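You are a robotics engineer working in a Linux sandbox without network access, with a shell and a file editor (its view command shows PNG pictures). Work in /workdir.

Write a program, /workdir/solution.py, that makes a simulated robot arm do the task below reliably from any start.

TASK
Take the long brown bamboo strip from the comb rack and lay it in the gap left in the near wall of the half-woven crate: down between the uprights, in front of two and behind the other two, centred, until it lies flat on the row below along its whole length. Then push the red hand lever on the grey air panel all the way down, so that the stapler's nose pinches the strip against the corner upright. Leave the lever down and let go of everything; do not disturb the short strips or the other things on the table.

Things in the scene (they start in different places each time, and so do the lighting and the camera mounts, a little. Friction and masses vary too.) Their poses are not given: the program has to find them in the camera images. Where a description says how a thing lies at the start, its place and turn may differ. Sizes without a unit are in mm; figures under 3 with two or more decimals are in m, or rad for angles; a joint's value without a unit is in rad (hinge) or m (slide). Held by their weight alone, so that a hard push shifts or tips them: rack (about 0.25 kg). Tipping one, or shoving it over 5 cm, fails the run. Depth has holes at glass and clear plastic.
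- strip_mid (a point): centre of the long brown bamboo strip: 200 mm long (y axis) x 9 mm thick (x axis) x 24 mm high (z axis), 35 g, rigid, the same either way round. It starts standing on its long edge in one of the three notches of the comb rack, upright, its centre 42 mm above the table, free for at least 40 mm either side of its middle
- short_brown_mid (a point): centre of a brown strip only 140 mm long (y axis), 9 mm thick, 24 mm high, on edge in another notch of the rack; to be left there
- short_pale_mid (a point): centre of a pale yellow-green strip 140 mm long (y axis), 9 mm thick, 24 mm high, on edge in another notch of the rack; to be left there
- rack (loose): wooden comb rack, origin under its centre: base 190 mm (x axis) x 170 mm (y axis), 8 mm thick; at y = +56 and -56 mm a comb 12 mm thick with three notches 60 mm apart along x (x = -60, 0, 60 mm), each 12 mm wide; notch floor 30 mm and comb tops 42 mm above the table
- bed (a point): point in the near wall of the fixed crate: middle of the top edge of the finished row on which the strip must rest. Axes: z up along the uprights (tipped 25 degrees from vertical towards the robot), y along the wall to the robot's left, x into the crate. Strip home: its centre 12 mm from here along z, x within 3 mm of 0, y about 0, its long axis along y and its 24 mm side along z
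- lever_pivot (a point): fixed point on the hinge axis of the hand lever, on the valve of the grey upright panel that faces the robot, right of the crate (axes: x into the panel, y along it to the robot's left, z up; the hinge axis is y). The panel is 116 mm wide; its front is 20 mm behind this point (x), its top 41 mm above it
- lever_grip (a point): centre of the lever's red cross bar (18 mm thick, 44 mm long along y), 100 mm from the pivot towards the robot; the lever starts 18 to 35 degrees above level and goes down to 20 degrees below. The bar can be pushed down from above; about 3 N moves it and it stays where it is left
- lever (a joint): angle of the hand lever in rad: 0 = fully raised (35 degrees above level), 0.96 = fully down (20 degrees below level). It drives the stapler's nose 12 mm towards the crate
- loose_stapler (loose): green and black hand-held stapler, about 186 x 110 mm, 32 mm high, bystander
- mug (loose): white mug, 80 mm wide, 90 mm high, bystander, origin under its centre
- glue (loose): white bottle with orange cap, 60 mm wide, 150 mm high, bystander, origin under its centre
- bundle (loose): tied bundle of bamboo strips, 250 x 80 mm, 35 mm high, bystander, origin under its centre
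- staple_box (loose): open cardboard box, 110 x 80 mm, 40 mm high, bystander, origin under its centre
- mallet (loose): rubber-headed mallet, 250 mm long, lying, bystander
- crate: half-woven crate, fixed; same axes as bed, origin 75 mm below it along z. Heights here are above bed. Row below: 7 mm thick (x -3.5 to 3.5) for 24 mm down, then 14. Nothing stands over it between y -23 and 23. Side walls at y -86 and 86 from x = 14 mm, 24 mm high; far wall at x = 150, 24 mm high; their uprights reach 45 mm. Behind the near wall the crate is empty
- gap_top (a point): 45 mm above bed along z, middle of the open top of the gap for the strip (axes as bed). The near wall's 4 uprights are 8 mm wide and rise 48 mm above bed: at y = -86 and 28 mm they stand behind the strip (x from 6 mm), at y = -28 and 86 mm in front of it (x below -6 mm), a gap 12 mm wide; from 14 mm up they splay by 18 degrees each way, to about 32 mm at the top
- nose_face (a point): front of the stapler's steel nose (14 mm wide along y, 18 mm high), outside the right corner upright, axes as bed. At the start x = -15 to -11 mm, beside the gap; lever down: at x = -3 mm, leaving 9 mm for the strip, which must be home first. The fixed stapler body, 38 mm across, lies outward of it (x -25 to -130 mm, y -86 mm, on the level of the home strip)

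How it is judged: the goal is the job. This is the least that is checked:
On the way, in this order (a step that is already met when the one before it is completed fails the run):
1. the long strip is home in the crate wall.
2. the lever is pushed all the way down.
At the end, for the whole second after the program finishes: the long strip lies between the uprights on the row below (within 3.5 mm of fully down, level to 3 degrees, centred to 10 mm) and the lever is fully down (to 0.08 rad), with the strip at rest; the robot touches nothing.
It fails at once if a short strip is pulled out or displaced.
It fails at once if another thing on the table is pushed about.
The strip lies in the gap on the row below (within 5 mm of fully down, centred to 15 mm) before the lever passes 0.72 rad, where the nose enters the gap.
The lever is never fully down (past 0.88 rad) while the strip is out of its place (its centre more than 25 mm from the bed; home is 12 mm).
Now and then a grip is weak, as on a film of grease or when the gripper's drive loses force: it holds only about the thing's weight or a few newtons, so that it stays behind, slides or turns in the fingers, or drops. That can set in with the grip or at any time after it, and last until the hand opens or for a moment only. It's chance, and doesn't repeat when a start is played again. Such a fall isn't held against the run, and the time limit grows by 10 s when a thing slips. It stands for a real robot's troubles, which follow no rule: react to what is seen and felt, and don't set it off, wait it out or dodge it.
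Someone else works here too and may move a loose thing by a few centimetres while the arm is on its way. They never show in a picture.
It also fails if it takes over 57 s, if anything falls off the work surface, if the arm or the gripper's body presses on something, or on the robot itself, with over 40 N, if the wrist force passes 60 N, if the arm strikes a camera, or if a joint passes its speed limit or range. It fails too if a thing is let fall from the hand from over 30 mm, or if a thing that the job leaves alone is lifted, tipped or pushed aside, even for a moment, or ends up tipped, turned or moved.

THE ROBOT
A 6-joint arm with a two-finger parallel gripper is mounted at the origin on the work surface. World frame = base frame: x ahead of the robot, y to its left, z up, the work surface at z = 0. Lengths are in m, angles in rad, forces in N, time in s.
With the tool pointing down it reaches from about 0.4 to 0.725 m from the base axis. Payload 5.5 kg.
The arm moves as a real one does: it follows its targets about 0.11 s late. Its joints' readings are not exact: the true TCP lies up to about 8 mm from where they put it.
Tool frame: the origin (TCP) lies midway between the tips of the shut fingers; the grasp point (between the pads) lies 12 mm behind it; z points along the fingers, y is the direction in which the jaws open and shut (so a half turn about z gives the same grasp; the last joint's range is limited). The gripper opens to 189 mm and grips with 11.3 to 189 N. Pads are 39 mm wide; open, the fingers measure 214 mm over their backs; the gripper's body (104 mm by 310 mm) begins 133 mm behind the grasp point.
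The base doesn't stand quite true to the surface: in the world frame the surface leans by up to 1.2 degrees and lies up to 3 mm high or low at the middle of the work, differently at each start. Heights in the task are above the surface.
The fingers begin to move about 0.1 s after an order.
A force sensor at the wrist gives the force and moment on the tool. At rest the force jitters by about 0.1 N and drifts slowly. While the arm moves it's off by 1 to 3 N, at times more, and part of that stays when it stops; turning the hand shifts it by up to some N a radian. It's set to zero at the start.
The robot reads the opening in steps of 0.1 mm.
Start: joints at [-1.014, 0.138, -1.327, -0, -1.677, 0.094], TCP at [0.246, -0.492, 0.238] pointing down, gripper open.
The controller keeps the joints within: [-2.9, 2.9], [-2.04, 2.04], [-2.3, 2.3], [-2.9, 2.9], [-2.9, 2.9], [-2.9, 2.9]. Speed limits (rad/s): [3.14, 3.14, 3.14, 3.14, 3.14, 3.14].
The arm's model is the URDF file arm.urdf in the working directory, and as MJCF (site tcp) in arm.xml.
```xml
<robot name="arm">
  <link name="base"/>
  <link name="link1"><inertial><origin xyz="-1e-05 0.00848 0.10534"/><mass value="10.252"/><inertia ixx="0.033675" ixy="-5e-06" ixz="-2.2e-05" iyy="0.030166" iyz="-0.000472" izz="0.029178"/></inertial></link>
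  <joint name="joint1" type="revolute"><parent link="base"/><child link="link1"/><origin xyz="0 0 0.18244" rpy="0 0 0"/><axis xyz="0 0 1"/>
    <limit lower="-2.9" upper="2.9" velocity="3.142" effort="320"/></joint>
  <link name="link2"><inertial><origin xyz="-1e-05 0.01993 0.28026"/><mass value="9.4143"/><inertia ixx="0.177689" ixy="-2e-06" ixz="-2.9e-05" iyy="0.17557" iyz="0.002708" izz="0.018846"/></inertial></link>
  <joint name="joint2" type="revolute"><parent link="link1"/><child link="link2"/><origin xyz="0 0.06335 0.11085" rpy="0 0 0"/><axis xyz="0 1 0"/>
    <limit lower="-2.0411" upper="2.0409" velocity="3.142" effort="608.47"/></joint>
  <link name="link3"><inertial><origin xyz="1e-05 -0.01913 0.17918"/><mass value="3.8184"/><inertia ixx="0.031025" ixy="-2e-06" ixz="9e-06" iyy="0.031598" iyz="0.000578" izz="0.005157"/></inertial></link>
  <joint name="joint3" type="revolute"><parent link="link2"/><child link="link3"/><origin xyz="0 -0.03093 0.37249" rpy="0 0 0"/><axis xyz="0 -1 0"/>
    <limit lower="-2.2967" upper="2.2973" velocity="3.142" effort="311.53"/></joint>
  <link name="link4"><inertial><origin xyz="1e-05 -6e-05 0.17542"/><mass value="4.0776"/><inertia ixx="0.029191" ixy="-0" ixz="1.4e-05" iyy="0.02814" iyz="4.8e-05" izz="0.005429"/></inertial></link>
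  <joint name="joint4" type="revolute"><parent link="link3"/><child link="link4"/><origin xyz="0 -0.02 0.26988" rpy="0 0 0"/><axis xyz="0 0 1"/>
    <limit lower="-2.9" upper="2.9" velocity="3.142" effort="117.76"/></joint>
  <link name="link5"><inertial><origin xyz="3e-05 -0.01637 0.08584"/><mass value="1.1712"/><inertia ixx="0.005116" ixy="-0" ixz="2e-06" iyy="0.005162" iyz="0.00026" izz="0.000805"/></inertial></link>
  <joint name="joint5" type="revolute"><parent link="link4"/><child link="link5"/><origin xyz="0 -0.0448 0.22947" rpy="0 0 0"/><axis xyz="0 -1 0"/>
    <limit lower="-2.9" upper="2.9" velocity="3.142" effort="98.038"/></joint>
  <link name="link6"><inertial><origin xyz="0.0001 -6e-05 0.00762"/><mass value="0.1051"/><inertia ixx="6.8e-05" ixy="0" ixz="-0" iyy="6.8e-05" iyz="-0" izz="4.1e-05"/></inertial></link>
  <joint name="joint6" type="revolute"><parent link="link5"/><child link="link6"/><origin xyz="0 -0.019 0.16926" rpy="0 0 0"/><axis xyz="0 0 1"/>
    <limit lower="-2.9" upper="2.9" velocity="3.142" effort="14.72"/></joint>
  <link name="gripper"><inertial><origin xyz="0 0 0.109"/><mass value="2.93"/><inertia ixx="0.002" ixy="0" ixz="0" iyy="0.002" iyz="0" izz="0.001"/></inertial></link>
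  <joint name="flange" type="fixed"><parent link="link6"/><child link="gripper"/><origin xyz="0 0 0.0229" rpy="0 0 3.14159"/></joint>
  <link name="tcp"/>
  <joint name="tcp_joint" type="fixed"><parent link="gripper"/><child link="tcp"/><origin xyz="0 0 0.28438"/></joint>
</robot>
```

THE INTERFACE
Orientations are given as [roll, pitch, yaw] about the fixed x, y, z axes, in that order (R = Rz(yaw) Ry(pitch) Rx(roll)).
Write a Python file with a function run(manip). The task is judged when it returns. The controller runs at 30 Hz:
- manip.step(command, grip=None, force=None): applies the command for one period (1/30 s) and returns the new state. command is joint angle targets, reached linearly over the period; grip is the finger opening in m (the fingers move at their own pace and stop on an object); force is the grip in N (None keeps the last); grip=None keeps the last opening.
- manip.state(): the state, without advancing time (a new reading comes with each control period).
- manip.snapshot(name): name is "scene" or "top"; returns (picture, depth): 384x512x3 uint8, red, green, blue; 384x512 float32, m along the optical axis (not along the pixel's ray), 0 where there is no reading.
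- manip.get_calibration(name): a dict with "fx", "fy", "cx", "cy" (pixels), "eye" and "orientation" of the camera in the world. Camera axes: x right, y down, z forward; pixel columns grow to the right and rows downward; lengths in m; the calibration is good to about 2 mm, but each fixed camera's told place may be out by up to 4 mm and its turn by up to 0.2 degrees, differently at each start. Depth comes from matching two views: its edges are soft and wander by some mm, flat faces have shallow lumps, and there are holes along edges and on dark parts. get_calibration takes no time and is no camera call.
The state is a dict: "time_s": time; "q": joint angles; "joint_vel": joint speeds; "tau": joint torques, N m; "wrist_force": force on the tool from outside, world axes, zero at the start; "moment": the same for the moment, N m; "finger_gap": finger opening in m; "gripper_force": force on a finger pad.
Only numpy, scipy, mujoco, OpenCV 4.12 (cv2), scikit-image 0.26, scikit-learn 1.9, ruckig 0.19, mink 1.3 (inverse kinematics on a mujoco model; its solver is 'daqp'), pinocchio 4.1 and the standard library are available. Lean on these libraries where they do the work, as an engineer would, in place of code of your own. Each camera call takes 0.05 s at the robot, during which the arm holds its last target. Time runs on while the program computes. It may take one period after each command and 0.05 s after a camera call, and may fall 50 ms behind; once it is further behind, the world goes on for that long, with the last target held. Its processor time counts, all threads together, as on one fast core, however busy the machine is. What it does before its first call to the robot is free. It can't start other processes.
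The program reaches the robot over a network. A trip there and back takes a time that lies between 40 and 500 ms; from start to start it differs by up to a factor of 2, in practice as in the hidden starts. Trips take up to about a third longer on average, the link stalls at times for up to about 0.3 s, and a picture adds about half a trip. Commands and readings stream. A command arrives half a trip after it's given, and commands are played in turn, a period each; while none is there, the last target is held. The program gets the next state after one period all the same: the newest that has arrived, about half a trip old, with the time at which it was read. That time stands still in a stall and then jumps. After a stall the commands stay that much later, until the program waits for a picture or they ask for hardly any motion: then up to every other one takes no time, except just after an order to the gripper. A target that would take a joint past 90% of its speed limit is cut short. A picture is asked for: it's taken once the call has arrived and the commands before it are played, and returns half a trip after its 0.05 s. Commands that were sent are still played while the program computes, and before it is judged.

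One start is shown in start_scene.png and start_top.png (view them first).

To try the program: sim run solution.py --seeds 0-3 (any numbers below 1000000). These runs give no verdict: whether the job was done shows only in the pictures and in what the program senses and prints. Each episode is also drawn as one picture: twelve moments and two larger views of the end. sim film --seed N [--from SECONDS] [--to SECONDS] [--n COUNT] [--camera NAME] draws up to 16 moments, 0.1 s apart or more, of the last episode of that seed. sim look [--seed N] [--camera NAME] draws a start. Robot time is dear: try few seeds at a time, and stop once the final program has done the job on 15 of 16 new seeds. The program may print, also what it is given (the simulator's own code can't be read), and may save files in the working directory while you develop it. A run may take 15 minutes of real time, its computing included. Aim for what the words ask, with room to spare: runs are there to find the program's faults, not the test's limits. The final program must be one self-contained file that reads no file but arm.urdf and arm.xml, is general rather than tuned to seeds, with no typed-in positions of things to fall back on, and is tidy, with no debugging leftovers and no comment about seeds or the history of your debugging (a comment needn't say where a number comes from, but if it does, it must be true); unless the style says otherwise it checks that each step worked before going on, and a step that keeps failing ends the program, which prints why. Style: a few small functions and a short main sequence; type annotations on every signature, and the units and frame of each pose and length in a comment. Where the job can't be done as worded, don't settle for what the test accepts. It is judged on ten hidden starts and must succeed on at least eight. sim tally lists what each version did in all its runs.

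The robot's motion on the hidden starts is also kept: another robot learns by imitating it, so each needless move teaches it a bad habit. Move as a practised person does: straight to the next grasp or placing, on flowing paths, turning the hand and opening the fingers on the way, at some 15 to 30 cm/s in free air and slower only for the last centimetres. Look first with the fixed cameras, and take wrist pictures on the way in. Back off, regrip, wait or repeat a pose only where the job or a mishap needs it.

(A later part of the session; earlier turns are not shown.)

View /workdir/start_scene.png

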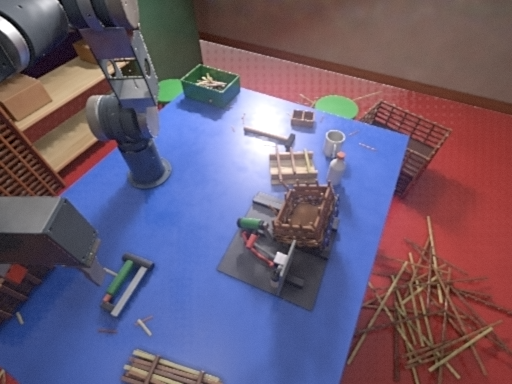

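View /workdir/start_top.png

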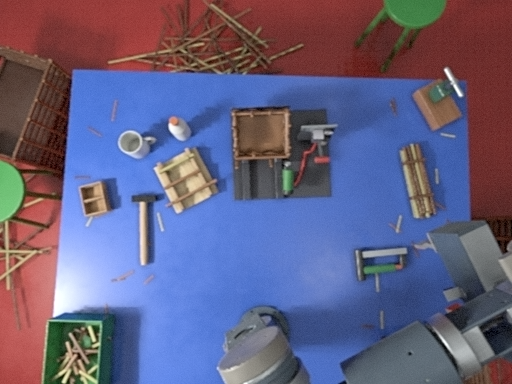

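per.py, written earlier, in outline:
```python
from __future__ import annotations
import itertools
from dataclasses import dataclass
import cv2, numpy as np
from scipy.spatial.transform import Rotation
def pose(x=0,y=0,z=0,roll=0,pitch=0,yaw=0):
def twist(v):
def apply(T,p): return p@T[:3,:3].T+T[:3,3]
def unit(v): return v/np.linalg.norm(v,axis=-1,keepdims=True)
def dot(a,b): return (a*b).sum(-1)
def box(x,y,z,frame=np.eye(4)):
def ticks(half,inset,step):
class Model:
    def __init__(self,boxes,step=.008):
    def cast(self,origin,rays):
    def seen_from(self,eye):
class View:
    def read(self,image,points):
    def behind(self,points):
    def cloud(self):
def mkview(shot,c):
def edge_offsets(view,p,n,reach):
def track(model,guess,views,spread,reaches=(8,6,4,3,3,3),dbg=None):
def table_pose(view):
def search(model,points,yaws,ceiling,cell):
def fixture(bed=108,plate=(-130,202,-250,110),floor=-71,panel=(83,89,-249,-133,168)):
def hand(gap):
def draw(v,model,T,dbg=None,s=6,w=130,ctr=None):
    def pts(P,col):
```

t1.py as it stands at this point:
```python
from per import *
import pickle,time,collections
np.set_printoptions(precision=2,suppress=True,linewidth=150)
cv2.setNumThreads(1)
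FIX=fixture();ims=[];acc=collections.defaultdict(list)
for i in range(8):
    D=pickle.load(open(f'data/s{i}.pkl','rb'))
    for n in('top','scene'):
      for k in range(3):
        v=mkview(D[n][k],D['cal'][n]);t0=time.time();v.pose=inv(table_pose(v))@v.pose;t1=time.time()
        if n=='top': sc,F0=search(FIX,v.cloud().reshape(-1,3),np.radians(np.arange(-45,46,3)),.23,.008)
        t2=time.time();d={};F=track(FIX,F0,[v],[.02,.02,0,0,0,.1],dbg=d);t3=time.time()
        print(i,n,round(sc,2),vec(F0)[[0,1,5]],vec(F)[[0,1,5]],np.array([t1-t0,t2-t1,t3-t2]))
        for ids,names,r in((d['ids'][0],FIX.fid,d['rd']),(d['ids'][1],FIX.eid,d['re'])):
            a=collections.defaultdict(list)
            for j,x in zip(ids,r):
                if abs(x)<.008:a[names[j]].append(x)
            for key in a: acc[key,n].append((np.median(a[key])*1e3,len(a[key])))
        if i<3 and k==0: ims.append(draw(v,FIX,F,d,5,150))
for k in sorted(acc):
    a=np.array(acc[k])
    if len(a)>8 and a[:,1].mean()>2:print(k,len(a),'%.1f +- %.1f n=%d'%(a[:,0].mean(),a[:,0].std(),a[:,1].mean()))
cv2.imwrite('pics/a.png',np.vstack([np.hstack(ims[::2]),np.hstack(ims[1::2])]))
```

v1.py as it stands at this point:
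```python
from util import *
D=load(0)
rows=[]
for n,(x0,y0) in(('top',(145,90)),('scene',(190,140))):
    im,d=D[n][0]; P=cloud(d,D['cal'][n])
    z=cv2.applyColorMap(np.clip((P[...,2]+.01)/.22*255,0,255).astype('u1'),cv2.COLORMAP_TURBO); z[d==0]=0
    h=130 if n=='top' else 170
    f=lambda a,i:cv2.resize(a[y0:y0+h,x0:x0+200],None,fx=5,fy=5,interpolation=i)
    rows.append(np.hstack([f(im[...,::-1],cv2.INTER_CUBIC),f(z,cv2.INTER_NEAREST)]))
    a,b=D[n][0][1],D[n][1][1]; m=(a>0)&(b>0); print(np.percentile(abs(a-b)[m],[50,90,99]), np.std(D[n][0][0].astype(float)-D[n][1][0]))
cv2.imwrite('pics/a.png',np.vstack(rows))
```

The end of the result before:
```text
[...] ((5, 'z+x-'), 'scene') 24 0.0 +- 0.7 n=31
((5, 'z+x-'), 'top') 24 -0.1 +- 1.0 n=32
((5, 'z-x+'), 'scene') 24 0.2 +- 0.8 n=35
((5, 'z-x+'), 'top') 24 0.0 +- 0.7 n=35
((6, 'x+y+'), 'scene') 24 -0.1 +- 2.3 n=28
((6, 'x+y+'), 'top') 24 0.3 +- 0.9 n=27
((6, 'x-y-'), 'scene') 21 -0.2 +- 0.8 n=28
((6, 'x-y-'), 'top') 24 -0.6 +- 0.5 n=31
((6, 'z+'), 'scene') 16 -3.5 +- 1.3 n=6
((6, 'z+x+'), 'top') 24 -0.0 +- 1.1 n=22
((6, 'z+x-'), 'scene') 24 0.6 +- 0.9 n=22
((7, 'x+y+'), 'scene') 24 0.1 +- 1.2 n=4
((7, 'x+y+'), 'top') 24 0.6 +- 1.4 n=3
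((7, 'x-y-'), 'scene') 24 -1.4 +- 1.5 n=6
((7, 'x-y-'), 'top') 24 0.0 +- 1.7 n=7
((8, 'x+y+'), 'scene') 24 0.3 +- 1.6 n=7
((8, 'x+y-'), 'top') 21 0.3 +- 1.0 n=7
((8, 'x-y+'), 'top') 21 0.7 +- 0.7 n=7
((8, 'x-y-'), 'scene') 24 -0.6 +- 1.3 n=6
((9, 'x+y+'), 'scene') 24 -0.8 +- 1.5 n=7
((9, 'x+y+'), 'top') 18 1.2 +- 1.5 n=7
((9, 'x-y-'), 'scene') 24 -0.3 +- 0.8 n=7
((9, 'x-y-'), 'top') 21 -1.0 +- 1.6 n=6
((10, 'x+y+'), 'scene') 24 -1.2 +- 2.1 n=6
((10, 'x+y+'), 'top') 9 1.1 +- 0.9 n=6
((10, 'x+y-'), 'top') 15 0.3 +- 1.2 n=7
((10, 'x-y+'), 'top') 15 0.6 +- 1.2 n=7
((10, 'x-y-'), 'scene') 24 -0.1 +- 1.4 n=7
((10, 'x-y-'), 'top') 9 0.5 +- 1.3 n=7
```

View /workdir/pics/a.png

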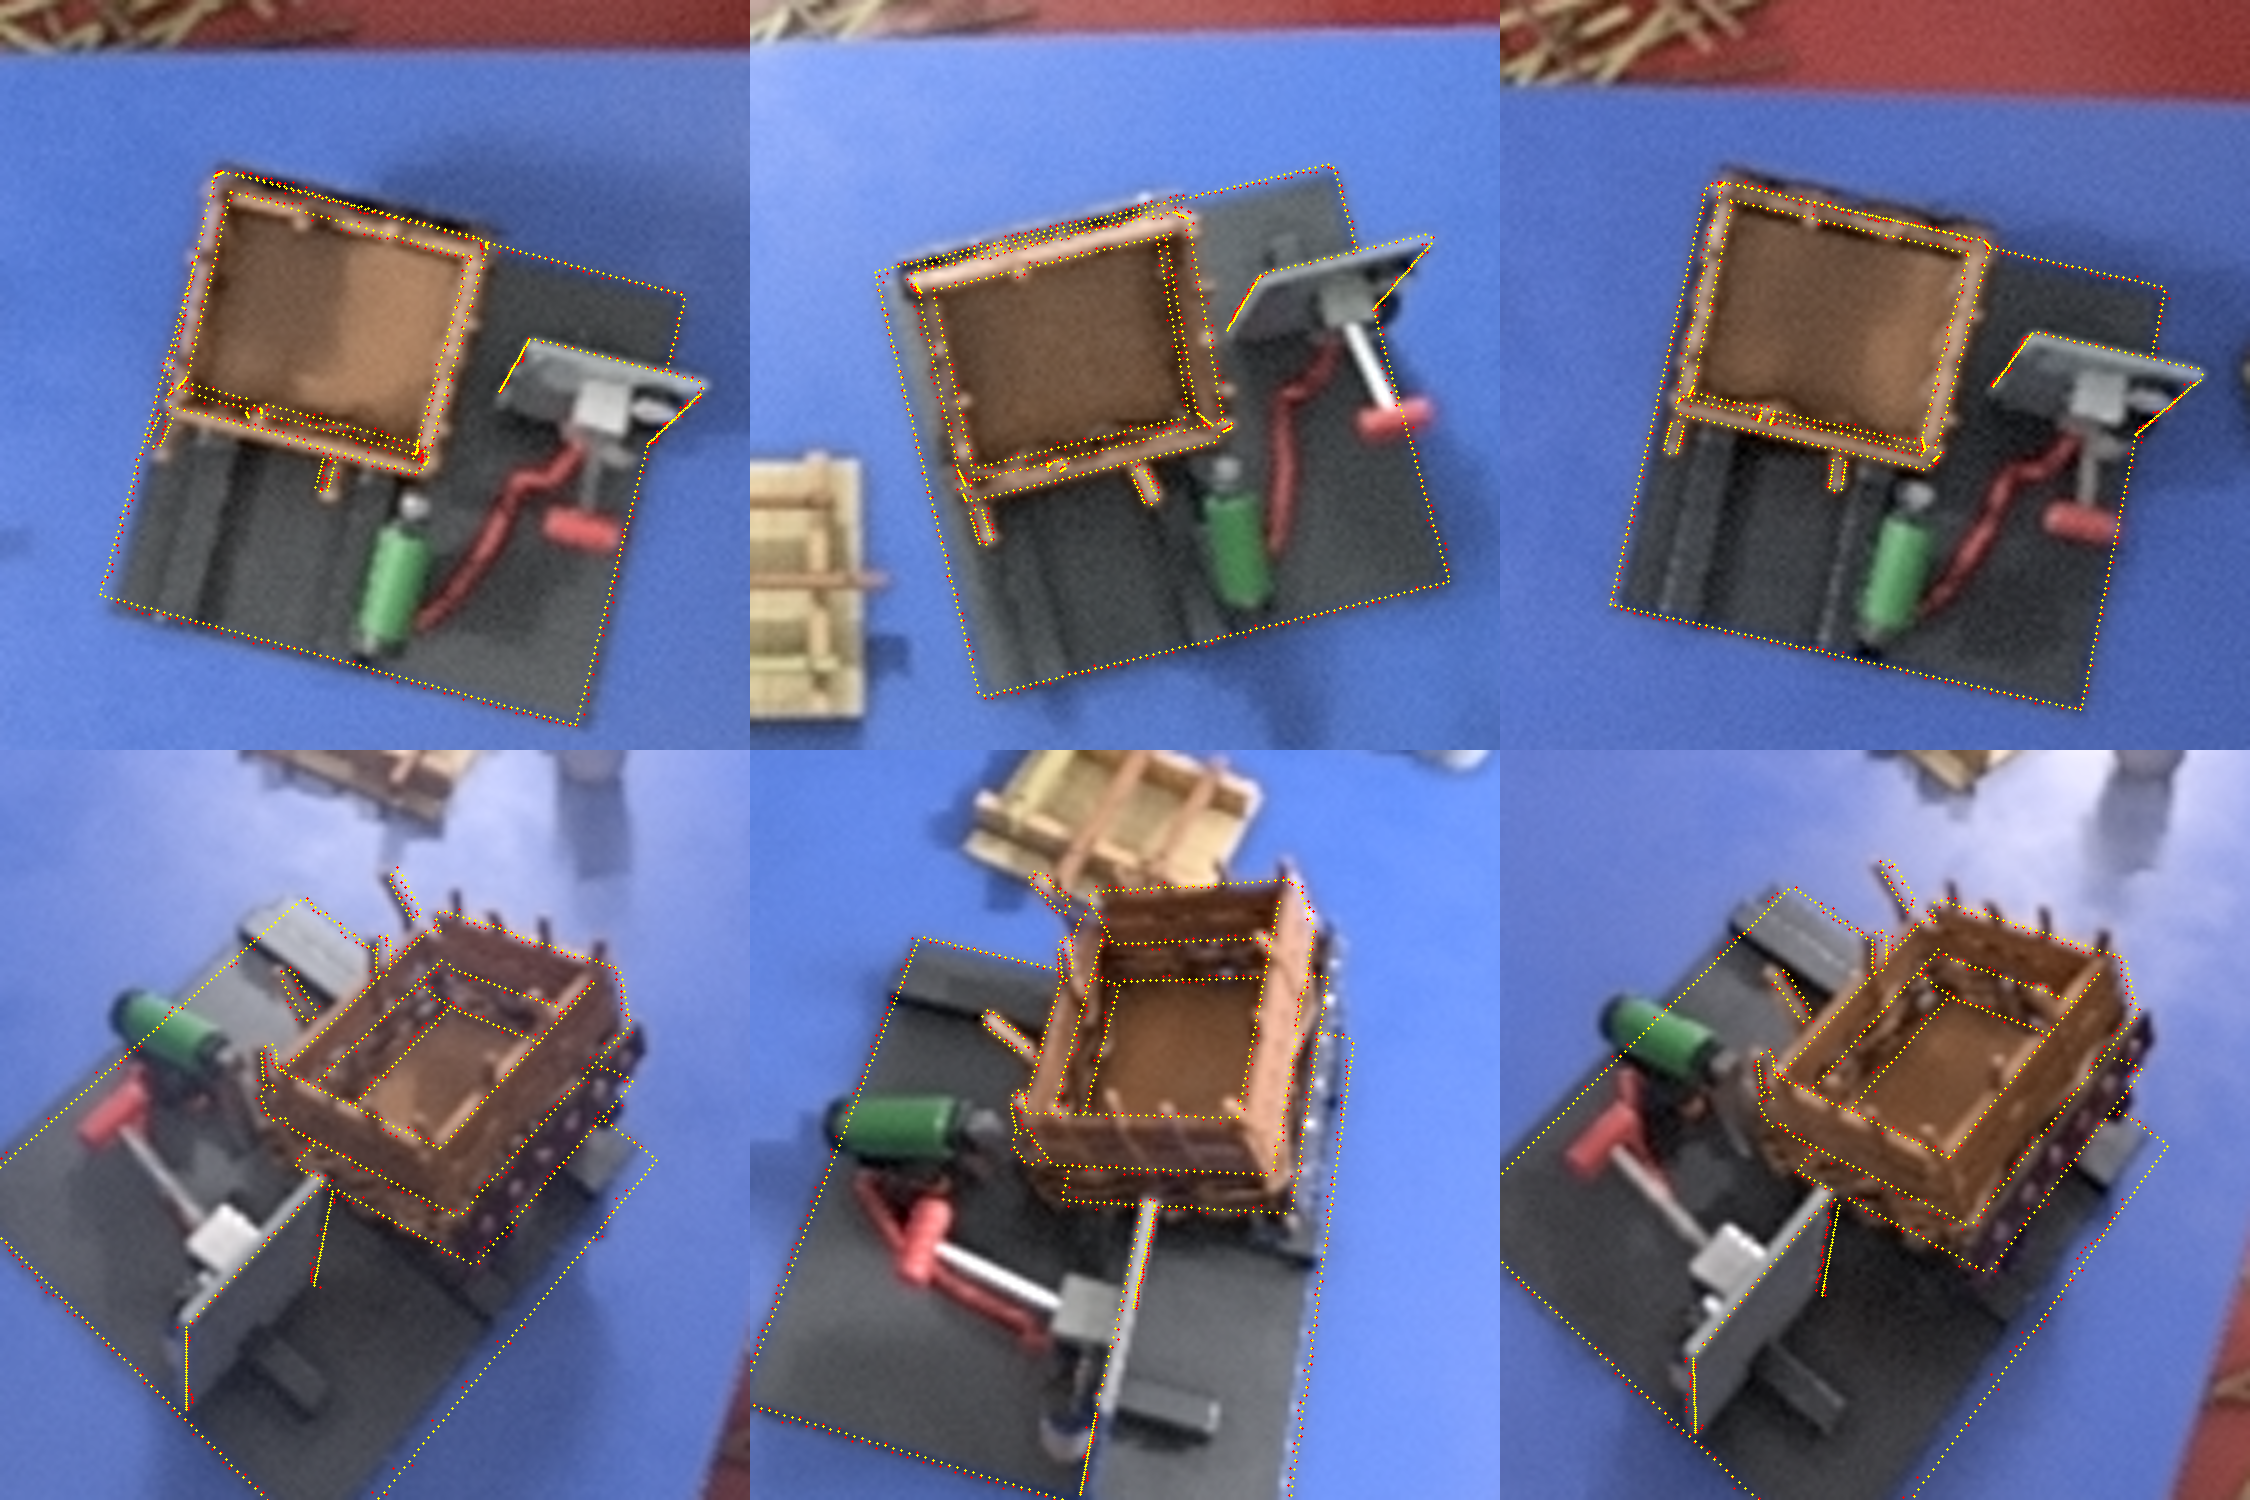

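```bash
cd /workdir; cat >> per.py <<'E'
def edge_offsets(view,p,n,reach):
    s=np.arange(-2*reach-.003,2*reach+.0031,.001)
    col=view.read(view.rgb,p[:,None]+s[:,None]*n[:,None])
    g=np.linalg.norm(col[:,4:]-col[:,:-4],axis=-1);s=s[3:-3]
    l,m,r=g[:,:-2],g[:,1:-1],g[:,2:]
    sc=((m>=l)&(m>r))*m*np.exp(-.5*(s/reach)**2);k=np.arange(len(p)),sc.argmax(1)
    off=s[k[1]]+.0005*(r-l)[k]/np.maximum((2*m-l-r)[k],1e-3)
    hid=dot(view.behind(p),unit(p-view.pose[:3,3]))<-.02
    return np.where((sc[k]>0)&~hid,off,np.nan),np.minimum(1,(m[k]/60)**2)
def track(model,guess,views,spread,reaches=(12,12,8,8,5,5,3,3,3,3),dbg=None):
    x=np.zeros(6);W=np.diag(1/np.maximum(spread,1e-6)**2)
    seen=[model.seen_from(apply(inv(guess),v.pose[:3,3])) for v in views]
    for reach in np.array(reaches)*MM:
        T=guess@twist(x);R=T[:3,:3];H=W.copy();g=-W@x
        for v,(p,n,e,o) in zip(views,seen):
            rd=dot(v.behind(apply(T,p)),n@R.T);re,st=edge_offsets(v,apply(T,e),o@R.T,reach)
            for pp,nn,r,w0 in((p,n,rd,1/.004**2),(e,o,re,st/.002**2)):
                w=np.nan_to_num(w0/(1+(r/reach)**2)**2);J=np.c_[nn,np.cross(pp,nn)]
                H+=J.T*w@J;g+=J.T@(w*np.nan_to_num(r))
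        x+=np.linalg.solve(H,g)
    if dbg is not None: dbg.update(rd=rd,re=np.where(st>.3,re,np.nan),e=e,o=o,p=p,ids=model.last,sd=np.sqrt(np.diag(inv(H))))
    return guess@twist(x)
E
cat > t2.py <<'E'
from per import *
import pickle,time,collections
np.set_printoptions(precision=2,suppress=True,linewidth=150)
cv2.setNumThreads(1)
B=fixture(plate=(-131,201,-250,110)).boxes
PL=Model(B[:1],.01);parts=dict(panel=Model(B[6:7]),up=Model(B[7:]),front=Model([B[8],B[10]]),walls=Model(B[2:6]));acc=collections.defaultdict(list);V=[]
for i in range(8):
    D=pickle.load(open(f'data/s{i}.pkl','rb'));Fs=[]
    for k in range(3):
      vs=[]
      for n in('top','scene'):
        v=mkview(D[n][k],D['cal'][n]);v.pose=inv(table_pose(v))@v.pose
        if n=='top': sc,F0=search(fixture(),v.cloud().reshape(-1,3),np.radians(np.arange(-45,46,3)),.23,.008)
        d={};F=track(PL,F0,[v],[.02,.02,0,0,0,.1],dbg=d);v.pose=inv(F)@v.pose;vs.append(v);Fs.append(vec(F)[[0,1,5]])
        a=collections.defaultdict(list)
        for j,x in zip(d['ids'][1],d['re']):
            if abs(x)<.008:a[PL.eid[j]].append(x)
        for key in a: acc[key[1],n].append(np.median(a[key])*1e3)
      V.append(vs)
      for nm,m in parts.items(): acc[nm,''].append(vec(track(m,np.eye(4),vs,[.01,.01,.01,0,0,0],(5,5,4,4,3,3,3,3,3,3,3,3,3)))[:3])
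    print(i,*Fs[::2],'|',*Fs[1::2],'up',acc['up',''][-1])
for k in sorted(acc): print(k,len(acc[k]),np.mean(acc[k],0).round(2),np.std(acc[k],0).round(2))
pickle.dump(V,open('data/V.pkl','wb'))
BED=pose(z=.108,pitch=-np.radians(25))
rows=[]
for fr in (BED@pose(-.006,0,.014,pitch=-np.radians(18)),BED@pose(.0035)):
  for c in(0,1):
    Z,Y=np.meshgrid(np.arange(.06,-.03,-.00025),np.arange(.12,-.12,-.00025),indexing='ij');P=apply(fr,np.dstack([Y*0,Y,Z]))
    im=np.clip(np.mean([v[c].read(v[c].rgb,P) for v in V],0)*1.4,0,255).astype('u1')[...,::-1].copy()
    for y in(-90,-82,-32,-24,24,32,82,90):im[::4,(120-y)*4]=0,255,255
    for z in(0,36):im[(60-z)*4,::4]=0,255,255
    rows.append(im)
cv2.imwrite('pics/a.png',np.vstack([np.hstack(rows[:2]),np.hstack(rows[2:])]))
E
OMP_NUM_THREADS=1 python3 t2.py
```

View /workdir/pics/a.png

```text
0 [624.41  -0.68 -14.03] [624.68  -1.24 -14.14] [624.64  -1.05 -14.08] | [618.19  -2.85 -13.97] [617.92  -2.87 -13.86] [618.44  -2.71 -13.98] up [ 3.25  1.82 -6.21]
1 [579.59 -65.24  12.77] [579.73 -65.28  12.82] [579.7  -65.17  12.82] | [582.51 -74.19  12.44] [582.33 -74.25  12.46] [582.5  -74.09  12.43] up [ 6.48 -1.04  5.43]
2 [652.62 -44.36 -11.96] [652.66 -44.52 -11.98] [652.71 -43.56 -11.78] | [647.36 -38.64 -11.66] [647.14 -39.35 -11.64] [647.21 -38.78 -11.67] up [ 1.97  3.41 -6.54]
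3 [581.67 -93.09   2.64] [581.67 -93.01   2.59] [581.8  -92.93   2.6 ] | [582.36 -87.72   2.39] [582.5  -87.56   2.39] [582.45 -87.75   2.39] up [ 0.99  5.6  -2.79]
4 [ 544.44 -202.9   -11.98] [ 544.71 -202.97  -12.04] [ 544.39 -203.16  -11.96] | [ 545.83 -200.06  -11.94] [ 545.77 -199.76  -11.92] [ 545.93 -199.87  -11.88] up [-1.3   2.94 -5.78]
5 [621.28 -92.78  -6.75] [621.13 -92.77  -6.75] [621.22 -92.68  -6.75] | [620.76 -89.31  -6.12] [620.72 -89.41  -6.08] [620.83 -89.36  -6.12] up [-2.44  4.05 -8.65]
6 [631.38 -38.22  -3.62] [631.75 -38.48  -3.77] [631.29 -38.33  -3.47] | [633.81 -37.04  -3.51] [633.39 -37.17  -3.38] [633.49 -37.18  -3.43] up [2.73 0.98 0.02]
7 [ 582.69 -139.51   -7.83] [ 582.61 -139.96   -7.75] [ 582.7  -139.48   -7.83] | [ 581.77 -138.7    -7.94] [ 582.12 -138.86   -7.93] [ 581.95 -138.91   -7.98] up [ 4.4   2.71 -6.42]
('front', '') 24 [ 4.28  2.72 -4.13] [1.75 2.09 4.44]
('panel', '') 24 [1.19 3.68 2.76] [1.   2.95 4.08]
('up', '') 24 [ 2.18  2.66 -3.79] [2.56 2.01 4.4 ]
('walls', '') 24 [ 2.92  2.41 -1.62] [1.43 0.95 1.23]
('x+y+', 'scene') 1 -0.1 0.0
('x+y+', 'top') 3 1.98 0.04
('x+y-', 'scene') 9 -2.14 0.28
('x-y+', 'top') 7 -3.0 1.1
('x-y-', 'scene') 20 -1.99 1.13
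('x-y-', 'top') 9 -1.56 1.0
('y+z+', 'scene') 24 -0.52 1.07
('y+z+', 'top') 11 0.31 0.31
('y+z-', 'top') 13 -0.23 0.33
('y-z+', 'scene') 3 -0.25 0.1
('y-z+', 'top') 24 -1.38 1.71
('y-z-', 'scene') 21 0.06 0.33
('z+x+', 'scene') 12 0.06 0.55
('z+x+', 'top') 24 0.06 0.81
('z+x-', 'scene') 24 0.08 0.86
('z-x+', 'scene') 12 0.48 0.3
('z-x-', 'top') 24 -0.12 0.36
```

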